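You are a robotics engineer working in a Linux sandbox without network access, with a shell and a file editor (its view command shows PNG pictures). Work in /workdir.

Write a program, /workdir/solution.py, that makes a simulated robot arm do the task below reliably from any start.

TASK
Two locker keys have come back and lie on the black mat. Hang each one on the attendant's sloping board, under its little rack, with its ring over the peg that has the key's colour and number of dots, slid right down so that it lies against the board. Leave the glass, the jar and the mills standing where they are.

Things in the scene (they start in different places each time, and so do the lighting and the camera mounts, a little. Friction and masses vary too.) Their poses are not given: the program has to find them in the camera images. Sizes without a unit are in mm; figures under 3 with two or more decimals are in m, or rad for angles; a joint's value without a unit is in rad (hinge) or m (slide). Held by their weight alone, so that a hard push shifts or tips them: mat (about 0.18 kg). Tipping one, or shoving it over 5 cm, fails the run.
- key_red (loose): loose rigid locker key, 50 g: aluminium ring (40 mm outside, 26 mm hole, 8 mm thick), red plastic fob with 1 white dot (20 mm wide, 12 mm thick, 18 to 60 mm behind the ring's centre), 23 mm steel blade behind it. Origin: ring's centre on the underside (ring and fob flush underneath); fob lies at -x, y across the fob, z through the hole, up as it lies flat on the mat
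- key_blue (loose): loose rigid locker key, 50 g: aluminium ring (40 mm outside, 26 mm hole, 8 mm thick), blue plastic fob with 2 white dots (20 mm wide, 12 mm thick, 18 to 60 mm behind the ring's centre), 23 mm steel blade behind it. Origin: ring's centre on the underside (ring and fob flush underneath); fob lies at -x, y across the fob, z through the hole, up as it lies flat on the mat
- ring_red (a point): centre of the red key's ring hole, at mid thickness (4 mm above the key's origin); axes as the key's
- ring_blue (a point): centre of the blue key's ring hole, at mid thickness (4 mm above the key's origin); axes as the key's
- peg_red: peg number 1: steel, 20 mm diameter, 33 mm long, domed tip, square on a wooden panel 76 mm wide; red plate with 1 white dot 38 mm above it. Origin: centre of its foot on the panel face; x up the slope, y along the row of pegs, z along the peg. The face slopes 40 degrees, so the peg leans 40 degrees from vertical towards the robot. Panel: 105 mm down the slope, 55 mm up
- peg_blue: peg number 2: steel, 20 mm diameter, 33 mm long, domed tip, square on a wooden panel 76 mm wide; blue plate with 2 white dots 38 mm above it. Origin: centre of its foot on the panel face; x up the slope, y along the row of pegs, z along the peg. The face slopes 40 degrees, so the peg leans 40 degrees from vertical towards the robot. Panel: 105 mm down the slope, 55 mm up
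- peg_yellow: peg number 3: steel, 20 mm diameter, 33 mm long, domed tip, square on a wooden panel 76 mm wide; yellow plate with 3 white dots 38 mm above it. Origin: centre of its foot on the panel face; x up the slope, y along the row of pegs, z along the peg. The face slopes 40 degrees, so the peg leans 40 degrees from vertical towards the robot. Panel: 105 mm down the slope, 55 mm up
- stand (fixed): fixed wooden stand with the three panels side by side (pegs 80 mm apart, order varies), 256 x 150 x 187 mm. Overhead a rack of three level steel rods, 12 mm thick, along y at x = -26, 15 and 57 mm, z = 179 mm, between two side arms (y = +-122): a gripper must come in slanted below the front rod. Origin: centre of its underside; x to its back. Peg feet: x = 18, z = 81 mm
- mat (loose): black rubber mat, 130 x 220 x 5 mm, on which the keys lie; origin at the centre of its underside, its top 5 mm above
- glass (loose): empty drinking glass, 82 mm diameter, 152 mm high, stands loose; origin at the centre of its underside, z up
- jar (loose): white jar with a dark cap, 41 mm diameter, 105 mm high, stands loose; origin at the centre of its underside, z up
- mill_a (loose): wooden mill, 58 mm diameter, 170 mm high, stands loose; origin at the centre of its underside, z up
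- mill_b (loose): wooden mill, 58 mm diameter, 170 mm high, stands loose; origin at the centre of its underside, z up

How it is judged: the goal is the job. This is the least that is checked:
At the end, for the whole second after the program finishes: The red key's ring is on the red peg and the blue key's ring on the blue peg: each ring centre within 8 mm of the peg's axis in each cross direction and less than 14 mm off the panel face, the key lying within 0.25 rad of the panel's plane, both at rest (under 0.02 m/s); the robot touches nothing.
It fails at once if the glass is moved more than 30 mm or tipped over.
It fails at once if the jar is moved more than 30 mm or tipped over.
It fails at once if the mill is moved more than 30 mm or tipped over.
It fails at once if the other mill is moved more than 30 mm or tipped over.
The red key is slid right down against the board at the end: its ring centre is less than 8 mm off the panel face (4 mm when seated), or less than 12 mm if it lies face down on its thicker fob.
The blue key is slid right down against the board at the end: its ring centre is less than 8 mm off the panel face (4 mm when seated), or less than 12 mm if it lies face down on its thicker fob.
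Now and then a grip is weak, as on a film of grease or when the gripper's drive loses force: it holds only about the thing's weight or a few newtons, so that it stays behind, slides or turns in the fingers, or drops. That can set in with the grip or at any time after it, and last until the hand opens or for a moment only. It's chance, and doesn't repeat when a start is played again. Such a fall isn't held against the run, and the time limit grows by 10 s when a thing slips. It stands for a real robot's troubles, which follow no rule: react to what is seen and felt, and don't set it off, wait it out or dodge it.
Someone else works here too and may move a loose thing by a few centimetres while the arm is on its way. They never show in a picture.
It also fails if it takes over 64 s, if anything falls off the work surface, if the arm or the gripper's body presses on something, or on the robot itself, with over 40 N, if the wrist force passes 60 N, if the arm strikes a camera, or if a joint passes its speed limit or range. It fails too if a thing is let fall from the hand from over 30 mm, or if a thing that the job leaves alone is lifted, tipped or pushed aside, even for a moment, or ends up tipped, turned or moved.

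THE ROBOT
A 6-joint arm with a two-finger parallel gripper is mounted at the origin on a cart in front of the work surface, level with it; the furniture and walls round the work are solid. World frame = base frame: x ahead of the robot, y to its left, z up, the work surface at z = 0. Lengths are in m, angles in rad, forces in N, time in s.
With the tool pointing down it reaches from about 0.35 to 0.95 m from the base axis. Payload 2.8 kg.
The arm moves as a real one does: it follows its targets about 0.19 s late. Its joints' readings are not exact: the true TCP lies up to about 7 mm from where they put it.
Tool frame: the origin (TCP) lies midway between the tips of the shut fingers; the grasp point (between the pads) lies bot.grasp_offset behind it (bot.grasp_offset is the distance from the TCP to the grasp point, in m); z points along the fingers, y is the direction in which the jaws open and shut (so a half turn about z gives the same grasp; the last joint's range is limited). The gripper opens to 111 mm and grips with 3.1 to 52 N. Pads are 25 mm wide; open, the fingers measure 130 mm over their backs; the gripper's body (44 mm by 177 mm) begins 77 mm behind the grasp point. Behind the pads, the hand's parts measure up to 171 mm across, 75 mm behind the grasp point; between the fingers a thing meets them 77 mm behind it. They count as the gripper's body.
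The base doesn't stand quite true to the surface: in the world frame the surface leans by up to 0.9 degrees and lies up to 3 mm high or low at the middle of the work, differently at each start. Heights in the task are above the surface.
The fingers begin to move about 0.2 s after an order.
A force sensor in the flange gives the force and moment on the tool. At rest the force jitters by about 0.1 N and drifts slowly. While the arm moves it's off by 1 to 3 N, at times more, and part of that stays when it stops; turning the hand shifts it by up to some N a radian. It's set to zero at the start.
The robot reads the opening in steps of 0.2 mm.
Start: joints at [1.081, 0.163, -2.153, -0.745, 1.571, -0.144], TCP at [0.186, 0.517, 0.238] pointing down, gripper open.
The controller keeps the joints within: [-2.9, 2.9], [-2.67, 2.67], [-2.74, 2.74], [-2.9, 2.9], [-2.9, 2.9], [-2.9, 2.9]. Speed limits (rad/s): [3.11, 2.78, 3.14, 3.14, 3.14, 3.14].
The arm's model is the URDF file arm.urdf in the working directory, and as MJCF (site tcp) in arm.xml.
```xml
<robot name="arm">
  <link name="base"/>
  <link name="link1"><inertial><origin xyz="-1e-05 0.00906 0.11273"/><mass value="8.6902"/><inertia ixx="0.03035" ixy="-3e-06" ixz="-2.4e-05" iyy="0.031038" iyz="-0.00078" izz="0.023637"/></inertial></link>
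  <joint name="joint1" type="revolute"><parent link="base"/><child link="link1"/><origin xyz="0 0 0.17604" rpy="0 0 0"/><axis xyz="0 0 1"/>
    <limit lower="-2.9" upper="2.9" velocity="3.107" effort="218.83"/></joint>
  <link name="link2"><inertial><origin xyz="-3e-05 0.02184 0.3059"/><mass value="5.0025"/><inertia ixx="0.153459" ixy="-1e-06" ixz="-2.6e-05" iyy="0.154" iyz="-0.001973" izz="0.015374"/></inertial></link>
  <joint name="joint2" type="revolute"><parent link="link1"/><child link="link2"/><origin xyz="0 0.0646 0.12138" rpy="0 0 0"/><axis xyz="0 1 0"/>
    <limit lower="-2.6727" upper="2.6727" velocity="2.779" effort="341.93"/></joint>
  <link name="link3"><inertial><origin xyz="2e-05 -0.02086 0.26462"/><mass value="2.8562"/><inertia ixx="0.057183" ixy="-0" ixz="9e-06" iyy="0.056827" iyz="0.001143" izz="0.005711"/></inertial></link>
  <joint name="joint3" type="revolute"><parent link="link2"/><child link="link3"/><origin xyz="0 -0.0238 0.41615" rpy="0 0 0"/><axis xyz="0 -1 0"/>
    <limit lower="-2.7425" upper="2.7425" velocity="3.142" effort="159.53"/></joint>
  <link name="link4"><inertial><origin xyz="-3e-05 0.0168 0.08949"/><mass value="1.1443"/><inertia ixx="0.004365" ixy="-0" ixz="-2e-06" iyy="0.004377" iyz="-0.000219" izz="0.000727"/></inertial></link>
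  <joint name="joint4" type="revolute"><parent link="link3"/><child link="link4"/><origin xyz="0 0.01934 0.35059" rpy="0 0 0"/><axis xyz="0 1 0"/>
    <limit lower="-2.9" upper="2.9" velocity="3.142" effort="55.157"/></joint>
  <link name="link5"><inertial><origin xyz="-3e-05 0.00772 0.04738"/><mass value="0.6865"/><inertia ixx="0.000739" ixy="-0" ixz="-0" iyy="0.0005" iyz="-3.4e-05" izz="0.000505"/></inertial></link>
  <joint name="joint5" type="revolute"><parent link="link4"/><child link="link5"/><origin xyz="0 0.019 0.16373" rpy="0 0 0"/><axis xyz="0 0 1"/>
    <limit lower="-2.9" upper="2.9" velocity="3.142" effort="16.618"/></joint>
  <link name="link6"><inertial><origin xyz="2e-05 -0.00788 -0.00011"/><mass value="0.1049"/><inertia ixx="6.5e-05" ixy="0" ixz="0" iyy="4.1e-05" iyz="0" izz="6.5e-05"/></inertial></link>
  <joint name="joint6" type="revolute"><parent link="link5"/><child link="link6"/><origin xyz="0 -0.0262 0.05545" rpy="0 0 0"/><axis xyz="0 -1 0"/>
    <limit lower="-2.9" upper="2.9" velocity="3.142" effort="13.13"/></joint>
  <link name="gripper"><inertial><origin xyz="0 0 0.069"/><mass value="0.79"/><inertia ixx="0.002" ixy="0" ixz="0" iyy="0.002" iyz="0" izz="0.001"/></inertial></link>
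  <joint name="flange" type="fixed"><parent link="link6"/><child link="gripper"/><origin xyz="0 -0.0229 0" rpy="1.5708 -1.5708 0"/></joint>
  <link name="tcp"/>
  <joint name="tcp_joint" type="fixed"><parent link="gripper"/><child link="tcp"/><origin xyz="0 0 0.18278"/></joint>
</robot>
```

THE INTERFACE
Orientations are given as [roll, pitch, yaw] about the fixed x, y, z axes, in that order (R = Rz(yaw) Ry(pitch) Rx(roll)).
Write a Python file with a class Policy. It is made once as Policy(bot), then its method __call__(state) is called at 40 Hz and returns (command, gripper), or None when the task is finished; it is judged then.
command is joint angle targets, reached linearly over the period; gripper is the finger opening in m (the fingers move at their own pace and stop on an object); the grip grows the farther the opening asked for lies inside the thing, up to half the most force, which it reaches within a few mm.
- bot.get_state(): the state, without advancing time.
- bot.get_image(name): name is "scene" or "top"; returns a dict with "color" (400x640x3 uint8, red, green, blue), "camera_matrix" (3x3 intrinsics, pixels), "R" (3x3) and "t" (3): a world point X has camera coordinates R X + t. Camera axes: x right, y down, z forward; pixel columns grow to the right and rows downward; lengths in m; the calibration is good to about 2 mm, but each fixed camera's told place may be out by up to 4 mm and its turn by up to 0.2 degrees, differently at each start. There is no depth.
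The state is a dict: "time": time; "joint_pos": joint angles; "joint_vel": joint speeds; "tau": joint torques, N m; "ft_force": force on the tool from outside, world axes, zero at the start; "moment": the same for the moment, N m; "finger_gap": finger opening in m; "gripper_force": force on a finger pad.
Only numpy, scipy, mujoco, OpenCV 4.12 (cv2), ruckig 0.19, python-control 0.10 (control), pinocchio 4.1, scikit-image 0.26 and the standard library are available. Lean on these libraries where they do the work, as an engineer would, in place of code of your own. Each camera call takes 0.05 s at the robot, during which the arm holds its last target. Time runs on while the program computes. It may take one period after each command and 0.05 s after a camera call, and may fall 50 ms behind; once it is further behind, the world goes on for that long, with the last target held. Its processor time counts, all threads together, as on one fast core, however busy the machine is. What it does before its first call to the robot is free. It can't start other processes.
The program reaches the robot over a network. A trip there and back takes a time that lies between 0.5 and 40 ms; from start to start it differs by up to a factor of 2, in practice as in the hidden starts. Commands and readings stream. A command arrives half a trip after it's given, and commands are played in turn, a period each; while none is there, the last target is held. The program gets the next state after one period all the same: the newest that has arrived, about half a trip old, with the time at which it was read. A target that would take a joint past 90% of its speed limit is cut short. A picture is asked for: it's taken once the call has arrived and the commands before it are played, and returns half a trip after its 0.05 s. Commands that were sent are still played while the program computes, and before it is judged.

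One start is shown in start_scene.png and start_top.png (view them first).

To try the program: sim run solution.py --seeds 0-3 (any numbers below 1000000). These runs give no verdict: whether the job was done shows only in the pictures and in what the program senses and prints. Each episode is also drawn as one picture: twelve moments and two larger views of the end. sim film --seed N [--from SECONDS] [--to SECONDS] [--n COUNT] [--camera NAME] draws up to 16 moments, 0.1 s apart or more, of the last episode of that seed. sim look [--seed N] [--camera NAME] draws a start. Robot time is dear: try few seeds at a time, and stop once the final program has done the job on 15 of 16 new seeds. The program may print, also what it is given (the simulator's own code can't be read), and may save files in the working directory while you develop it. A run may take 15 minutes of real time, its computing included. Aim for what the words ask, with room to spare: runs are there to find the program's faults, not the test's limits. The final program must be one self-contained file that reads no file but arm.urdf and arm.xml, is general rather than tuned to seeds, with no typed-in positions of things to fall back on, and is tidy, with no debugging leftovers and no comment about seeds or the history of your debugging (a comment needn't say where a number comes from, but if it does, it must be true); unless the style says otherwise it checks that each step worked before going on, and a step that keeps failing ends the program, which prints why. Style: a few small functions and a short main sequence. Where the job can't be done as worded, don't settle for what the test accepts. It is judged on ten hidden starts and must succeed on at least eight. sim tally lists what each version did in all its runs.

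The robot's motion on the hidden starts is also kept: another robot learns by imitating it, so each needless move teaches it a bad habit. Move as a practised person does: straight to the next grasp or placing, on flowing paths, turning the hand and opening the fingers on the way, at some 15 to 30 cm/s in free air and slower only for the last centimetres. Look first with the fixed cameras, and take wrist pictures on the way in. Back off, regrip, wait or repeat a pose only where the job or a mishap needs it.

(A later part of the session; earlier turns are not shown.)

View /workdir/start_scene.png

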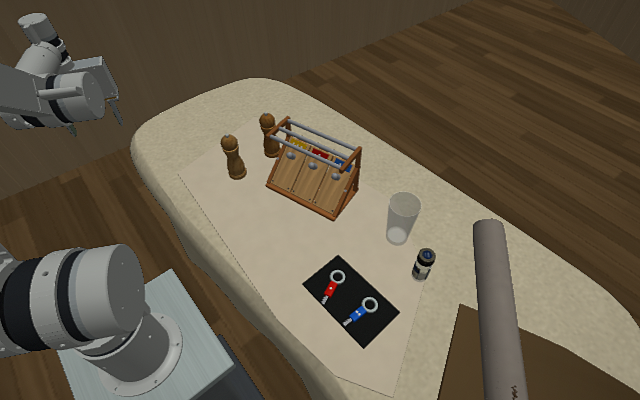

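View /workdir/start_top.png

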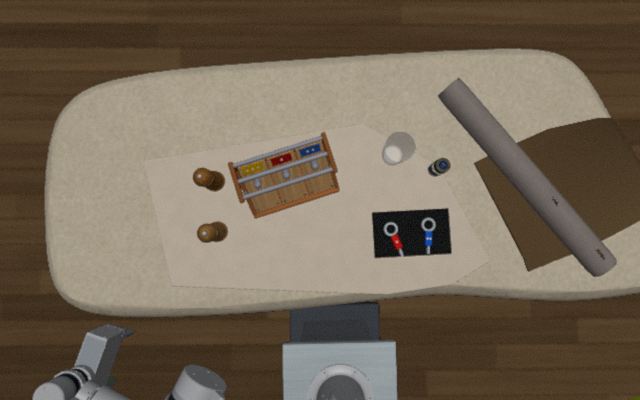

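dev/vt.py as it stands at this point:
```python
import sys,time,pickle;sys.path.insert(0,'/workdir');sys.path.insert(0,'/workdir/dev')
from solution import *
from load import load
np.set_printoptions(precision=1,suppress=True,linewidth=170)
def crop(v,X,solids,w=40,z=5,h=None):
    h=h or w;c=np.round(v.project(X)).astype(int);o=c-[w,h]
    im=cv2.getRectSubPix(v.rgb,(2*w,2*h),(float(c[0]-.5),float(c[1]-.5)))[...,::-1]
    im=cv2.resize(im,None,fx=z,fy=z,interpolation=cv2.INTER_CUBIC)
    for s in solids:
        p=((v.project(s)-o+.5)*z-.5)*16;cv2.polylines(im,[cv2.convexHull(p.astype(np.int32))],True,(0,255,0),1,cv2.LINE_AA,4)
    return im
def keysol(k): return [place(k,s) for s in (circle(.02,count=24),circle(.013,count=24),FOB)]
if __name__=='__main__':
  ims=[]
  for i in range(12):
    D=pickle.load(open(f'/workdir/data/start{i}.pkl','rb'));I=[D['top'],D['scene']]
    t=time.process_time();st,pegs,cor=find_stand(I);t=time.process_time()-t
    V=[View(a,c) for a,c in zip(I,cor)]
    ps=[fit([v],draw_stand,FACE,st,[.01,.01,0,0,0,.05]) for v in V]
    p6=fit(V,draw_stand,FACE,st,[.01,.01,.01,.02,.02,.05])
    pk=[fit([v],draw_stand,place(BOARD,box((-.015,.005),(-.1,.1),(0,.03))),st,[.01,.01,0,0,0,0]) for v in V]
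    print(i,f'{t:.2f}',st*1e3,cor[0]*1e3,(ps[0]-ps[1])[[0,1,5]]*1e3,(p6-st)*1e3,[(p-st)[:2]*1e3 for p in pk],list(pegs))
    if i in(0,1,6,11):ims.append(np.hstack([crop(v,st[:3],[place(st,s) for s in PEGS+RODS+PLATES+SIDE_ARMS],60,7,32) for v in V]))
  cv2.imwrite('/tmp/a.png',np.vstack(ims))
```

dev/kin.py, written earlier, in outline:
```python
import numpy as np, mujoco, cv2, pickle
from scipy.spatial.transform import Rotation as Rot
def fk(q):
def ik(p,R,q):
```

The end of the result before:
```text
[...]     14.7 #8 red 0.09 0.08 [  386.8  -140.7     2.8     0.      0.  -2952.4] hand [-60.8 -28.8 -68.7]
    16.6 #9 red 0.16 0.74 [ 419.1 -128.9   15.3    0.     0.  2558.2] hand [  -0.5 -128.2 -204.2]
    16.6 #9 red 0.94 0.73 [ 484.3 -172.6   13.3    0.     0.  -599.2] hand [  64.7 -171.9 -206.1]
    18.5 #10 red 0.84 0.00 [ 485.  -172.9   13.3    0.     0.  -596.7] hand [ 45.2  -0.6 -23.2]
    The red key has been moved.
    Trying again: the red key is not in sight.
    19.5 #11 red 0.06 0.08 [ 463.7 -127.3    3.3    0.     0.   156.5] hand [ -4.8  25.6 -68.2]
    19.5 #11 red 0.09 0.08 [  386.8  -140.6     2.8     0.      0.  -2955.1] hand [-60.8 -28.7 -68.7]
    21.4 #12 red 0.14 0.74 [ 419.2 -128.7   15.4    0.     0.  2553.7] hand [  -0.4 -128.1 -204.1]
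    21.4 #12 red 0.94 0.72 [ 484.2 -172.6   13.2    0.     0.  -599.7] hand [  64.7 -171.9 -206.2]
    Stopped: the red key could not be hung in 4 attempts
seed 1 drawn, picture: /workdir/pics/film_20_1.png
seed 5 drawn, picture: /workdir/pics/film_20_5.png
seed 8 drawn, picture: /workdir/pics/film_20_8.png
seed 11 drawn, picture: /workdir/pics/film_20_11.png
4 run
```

```bash
cd /workdir/dev; cat > show.py <<'E'
from vt import *
ims=[]
for a in sys.argv[1:]:
    n,js=a.split(':');L,P=load(f'/workdir/data/run{n}.pkl');st,pegs,cor=find_stand([P[0]['top'],P[0]['scene']])
    for j in map(int,js.split(',')):
        p=P[j];V=[View(p[n],c) for n,c in zip(('top','scene'),cor)];ks=[l['fit'] for l in L if l.get('n')==j]
        ims+=[crop(v,p['hand'][:3]+[.02,0,0],sum([keysol(k) for k in ks[:2]],[]),40,6) for v in V]
ims+=[ims[0]*0]*(-len(ims)%4)
cv2.imwrite('/tmp/a.png',np.vstack([np.hstack(ims[i:i+4]) for i in range(0,len(ims),4)]))
E
python show.py 164144:3,7 142241:2,3 126267:1,2 120427:4,6
```

View /tmp/a.png

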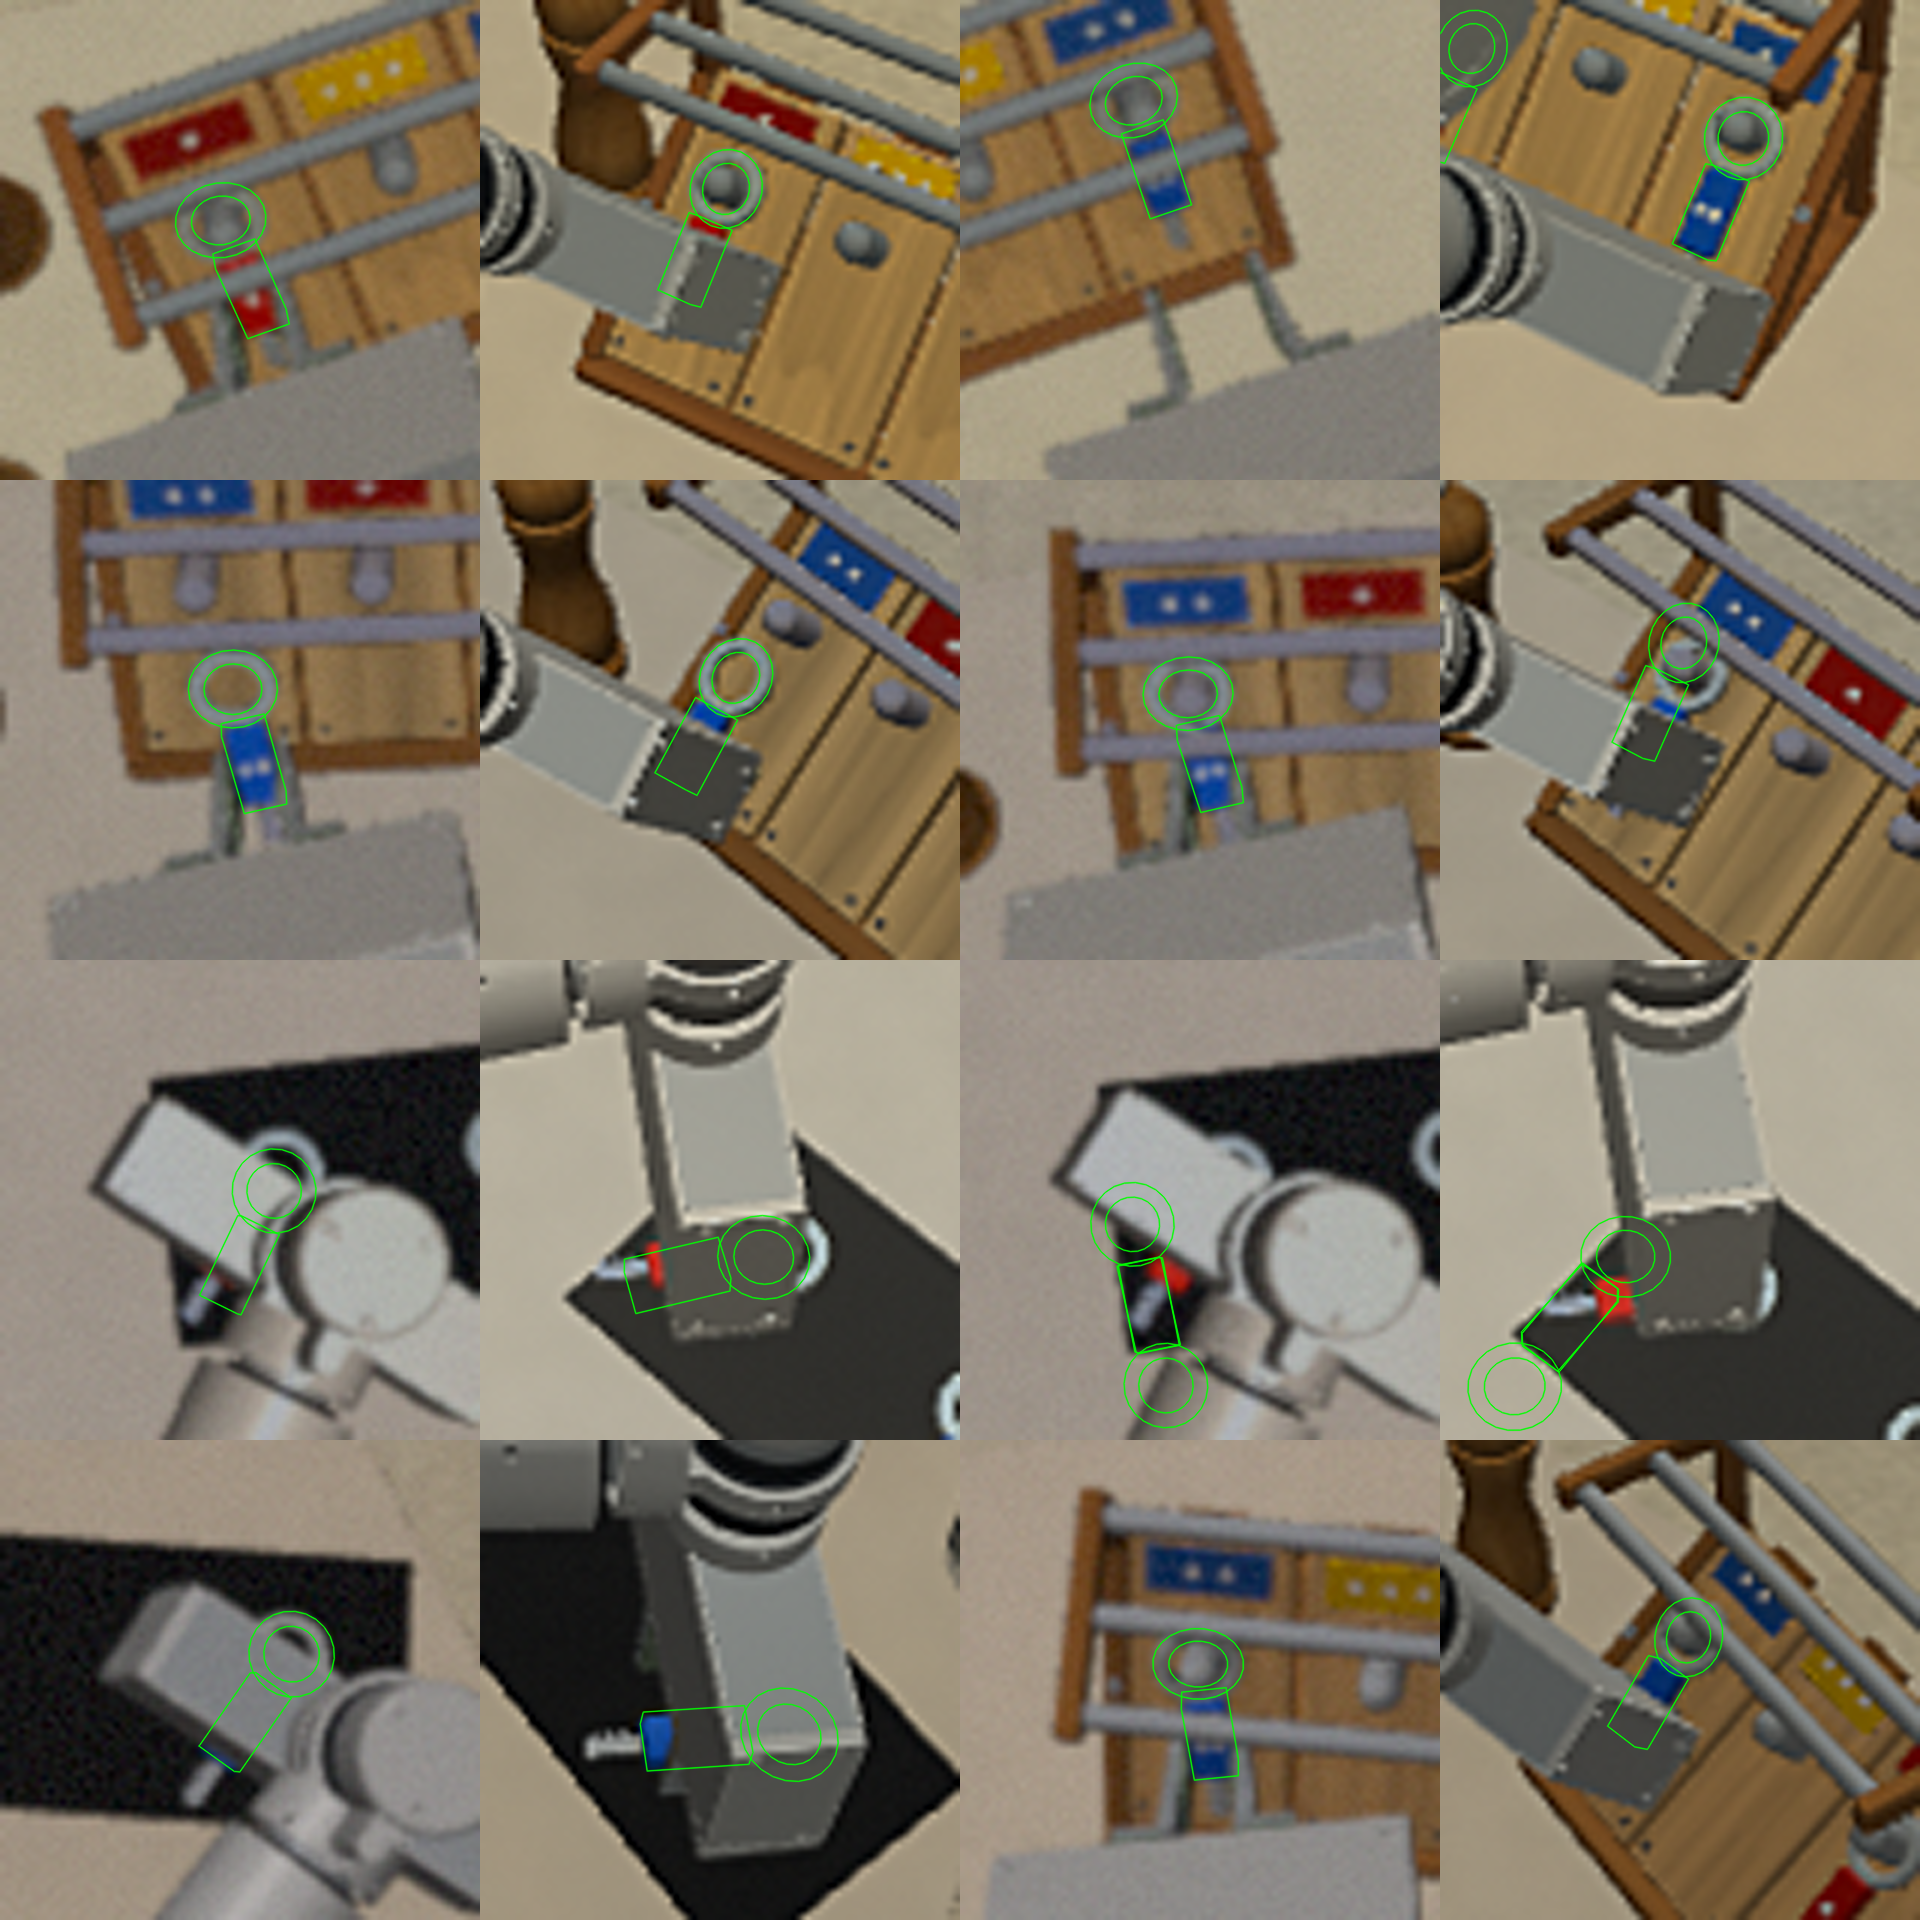

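```bash
cd /workdir/dev; cat > vis.py <<'E'
from vt import *
import kin,glob
LINKS=[(3,box((-.06,.06),(-.045,.125),(-.06,.06))),(3,box((-.04,.04),(-.045,-.02),(0,.35))),(4,box((-.045,.045),(-.115,.05),(-.045,.045))),(4,box((-.032,.032),(-.013,.051),(0,.2)))]
Ds=[pickle.load(open(f'/workdir/data/start{i}.pkl','rb')) for i in range(12)]
r=np.random.default_rng(0);C=[(Ds[i%12],np.array([r.uniform(.46,.52),r.uniform(-.31,-.13),.009,0,0,r.uniform(-.78,.7)])) for i in range(80)]
FP=box(np.linspace(-.058,-.02,6),(-.008,0,.008),(.008,))
for off in [(0,0,.028),(-.03,0,.04),(-.05,0,.04),(-.03,.03,.04),(-.04,.04,.04),(-.02,.05,.04),(0,.06,.04),(0,.08,.05),(-.02,.07,.05),(-.02,.08,.06),(-.05,.02,.05),(-.06,.03,.05),(-.06,.0,.06)]:
    o=[]
    for D,k in C:
        h=shifted(k,x=-GRIP,z=-.004);h[:3]+=off;kin.ik(h[:3],rotation(h)@np.diag([1,-1,-1]),kin.q0)
        sol=hand_solids(h,.044)+[p@kin.d.xmat[b].reshape(3,3).T+kin.d.xpos[b] for b,p in LINKS]
        o.append([[np.mean(np.max([w.depth_inside(x,w.project(place(k,P))) for x in sol],0)<-2) for P in(RING,FP)] for w in(View(D['top']),View(D['scene']))])
    o=np.array(o);print(off,'best view ring,fob min/10%',np.percentile(o.max(1),[0,10],axis=0).ravel()*100,'scene',np.percentile(o[:,1],[0,10],axis=0).ravel()*100)
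for f in glob.glob('/workdir/data/run*.pkl'):
    L,P=load(f);k=[l['fit'] for l in L if l.get('n')==1][0];S=[l for l in L if 'q' in l]
    c=[l for l in S if l['ft_force'][2]>4.5 and l['time']<8]
    if c:print(f,'stereo',(k[2]-.004)*1e3,'touch',kin.fk(c[0]['joint_pos'])[0][2]*1e3)
E
python vis.py
```

```text
(0, 0, 0.028) best view ring,fob min/10% [ 0.   0.  20.4  0. ] scene [0. 0. 0. 0.]
(-0.03, 0, 0.04) best view ring,fob min/10% [54.2  0.  95.   0. ] scene [0. 0. 0. 0.]
(-0.05, 0, 0.04) best view ring,fob min/10% [100.   16.7 100.   50. ] scene [0. 0. 0. 0.]
(-0.03, 0.03, 0.04) best view ring,fob min/10% [100.   16.7 100.   22.2] scene [0. 0. 0. 0.]
(-0.04, 0.04, 0.04) best view ring,fob min/10% [100.   44.4 100.   50. ] scene [0. 0. 0. 0.]
(-0.02, 0.05, 0.04) best view ring,fob min/10% [62.5  0.  70.8 15.6] scene [0. 0. 0. 0.]
(0, 0.06, 0.04) best view ring,fob min/10% [37.5 50.  61.7 77.8] scene [37.5 50.  61.7 77.8]
(0, 0.08, 0.05) best view ring,fob min/10% [ 87.5 100.  100.  100. ] scene [ 87.5 100.  100.  100. ]
(-0.02, 0.07, 0.05) best view ring,fob min/10% [ 70.8  66.7  75.  100. ] scene [ 29.2  66.7  62.5 100. ]
(-0.02, 0.08, 0.06) best view ring,fob min/10% [ 70.8 100.  100.  100. ] scene [ 66.7 100.   98.8 100. ]
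(-0.05, 0.02, 0.05) best view ring,fob min/10% [100.   50.  100.   66.7] scene [0. 0. 0. 0.]
(-0.06, 0.03, 0.05) best view ring,fob min/10% [100.   83.3 100.   83.3] scene [0. 0. 0. 0.]
(-0.06, 0.0, 0.06) best view ring,fob min/10% [100.   33.3 100.   66.7] scene [0. 0. 0. 0.]
/workdir/data/run120427.pkl stereo 8.490190747517168 touch 4.7592694946843315
/workdir/data/run164144.pkl stereo 7.85904747294876 touch 8.458158300085033
/workdir/data/run119202.pkl stereo 1.589199631585399 touch 5.440056528418669
/workdir/data/run142241.pkl stereo 1.798697609226153 touch 3.3122162292470723
```

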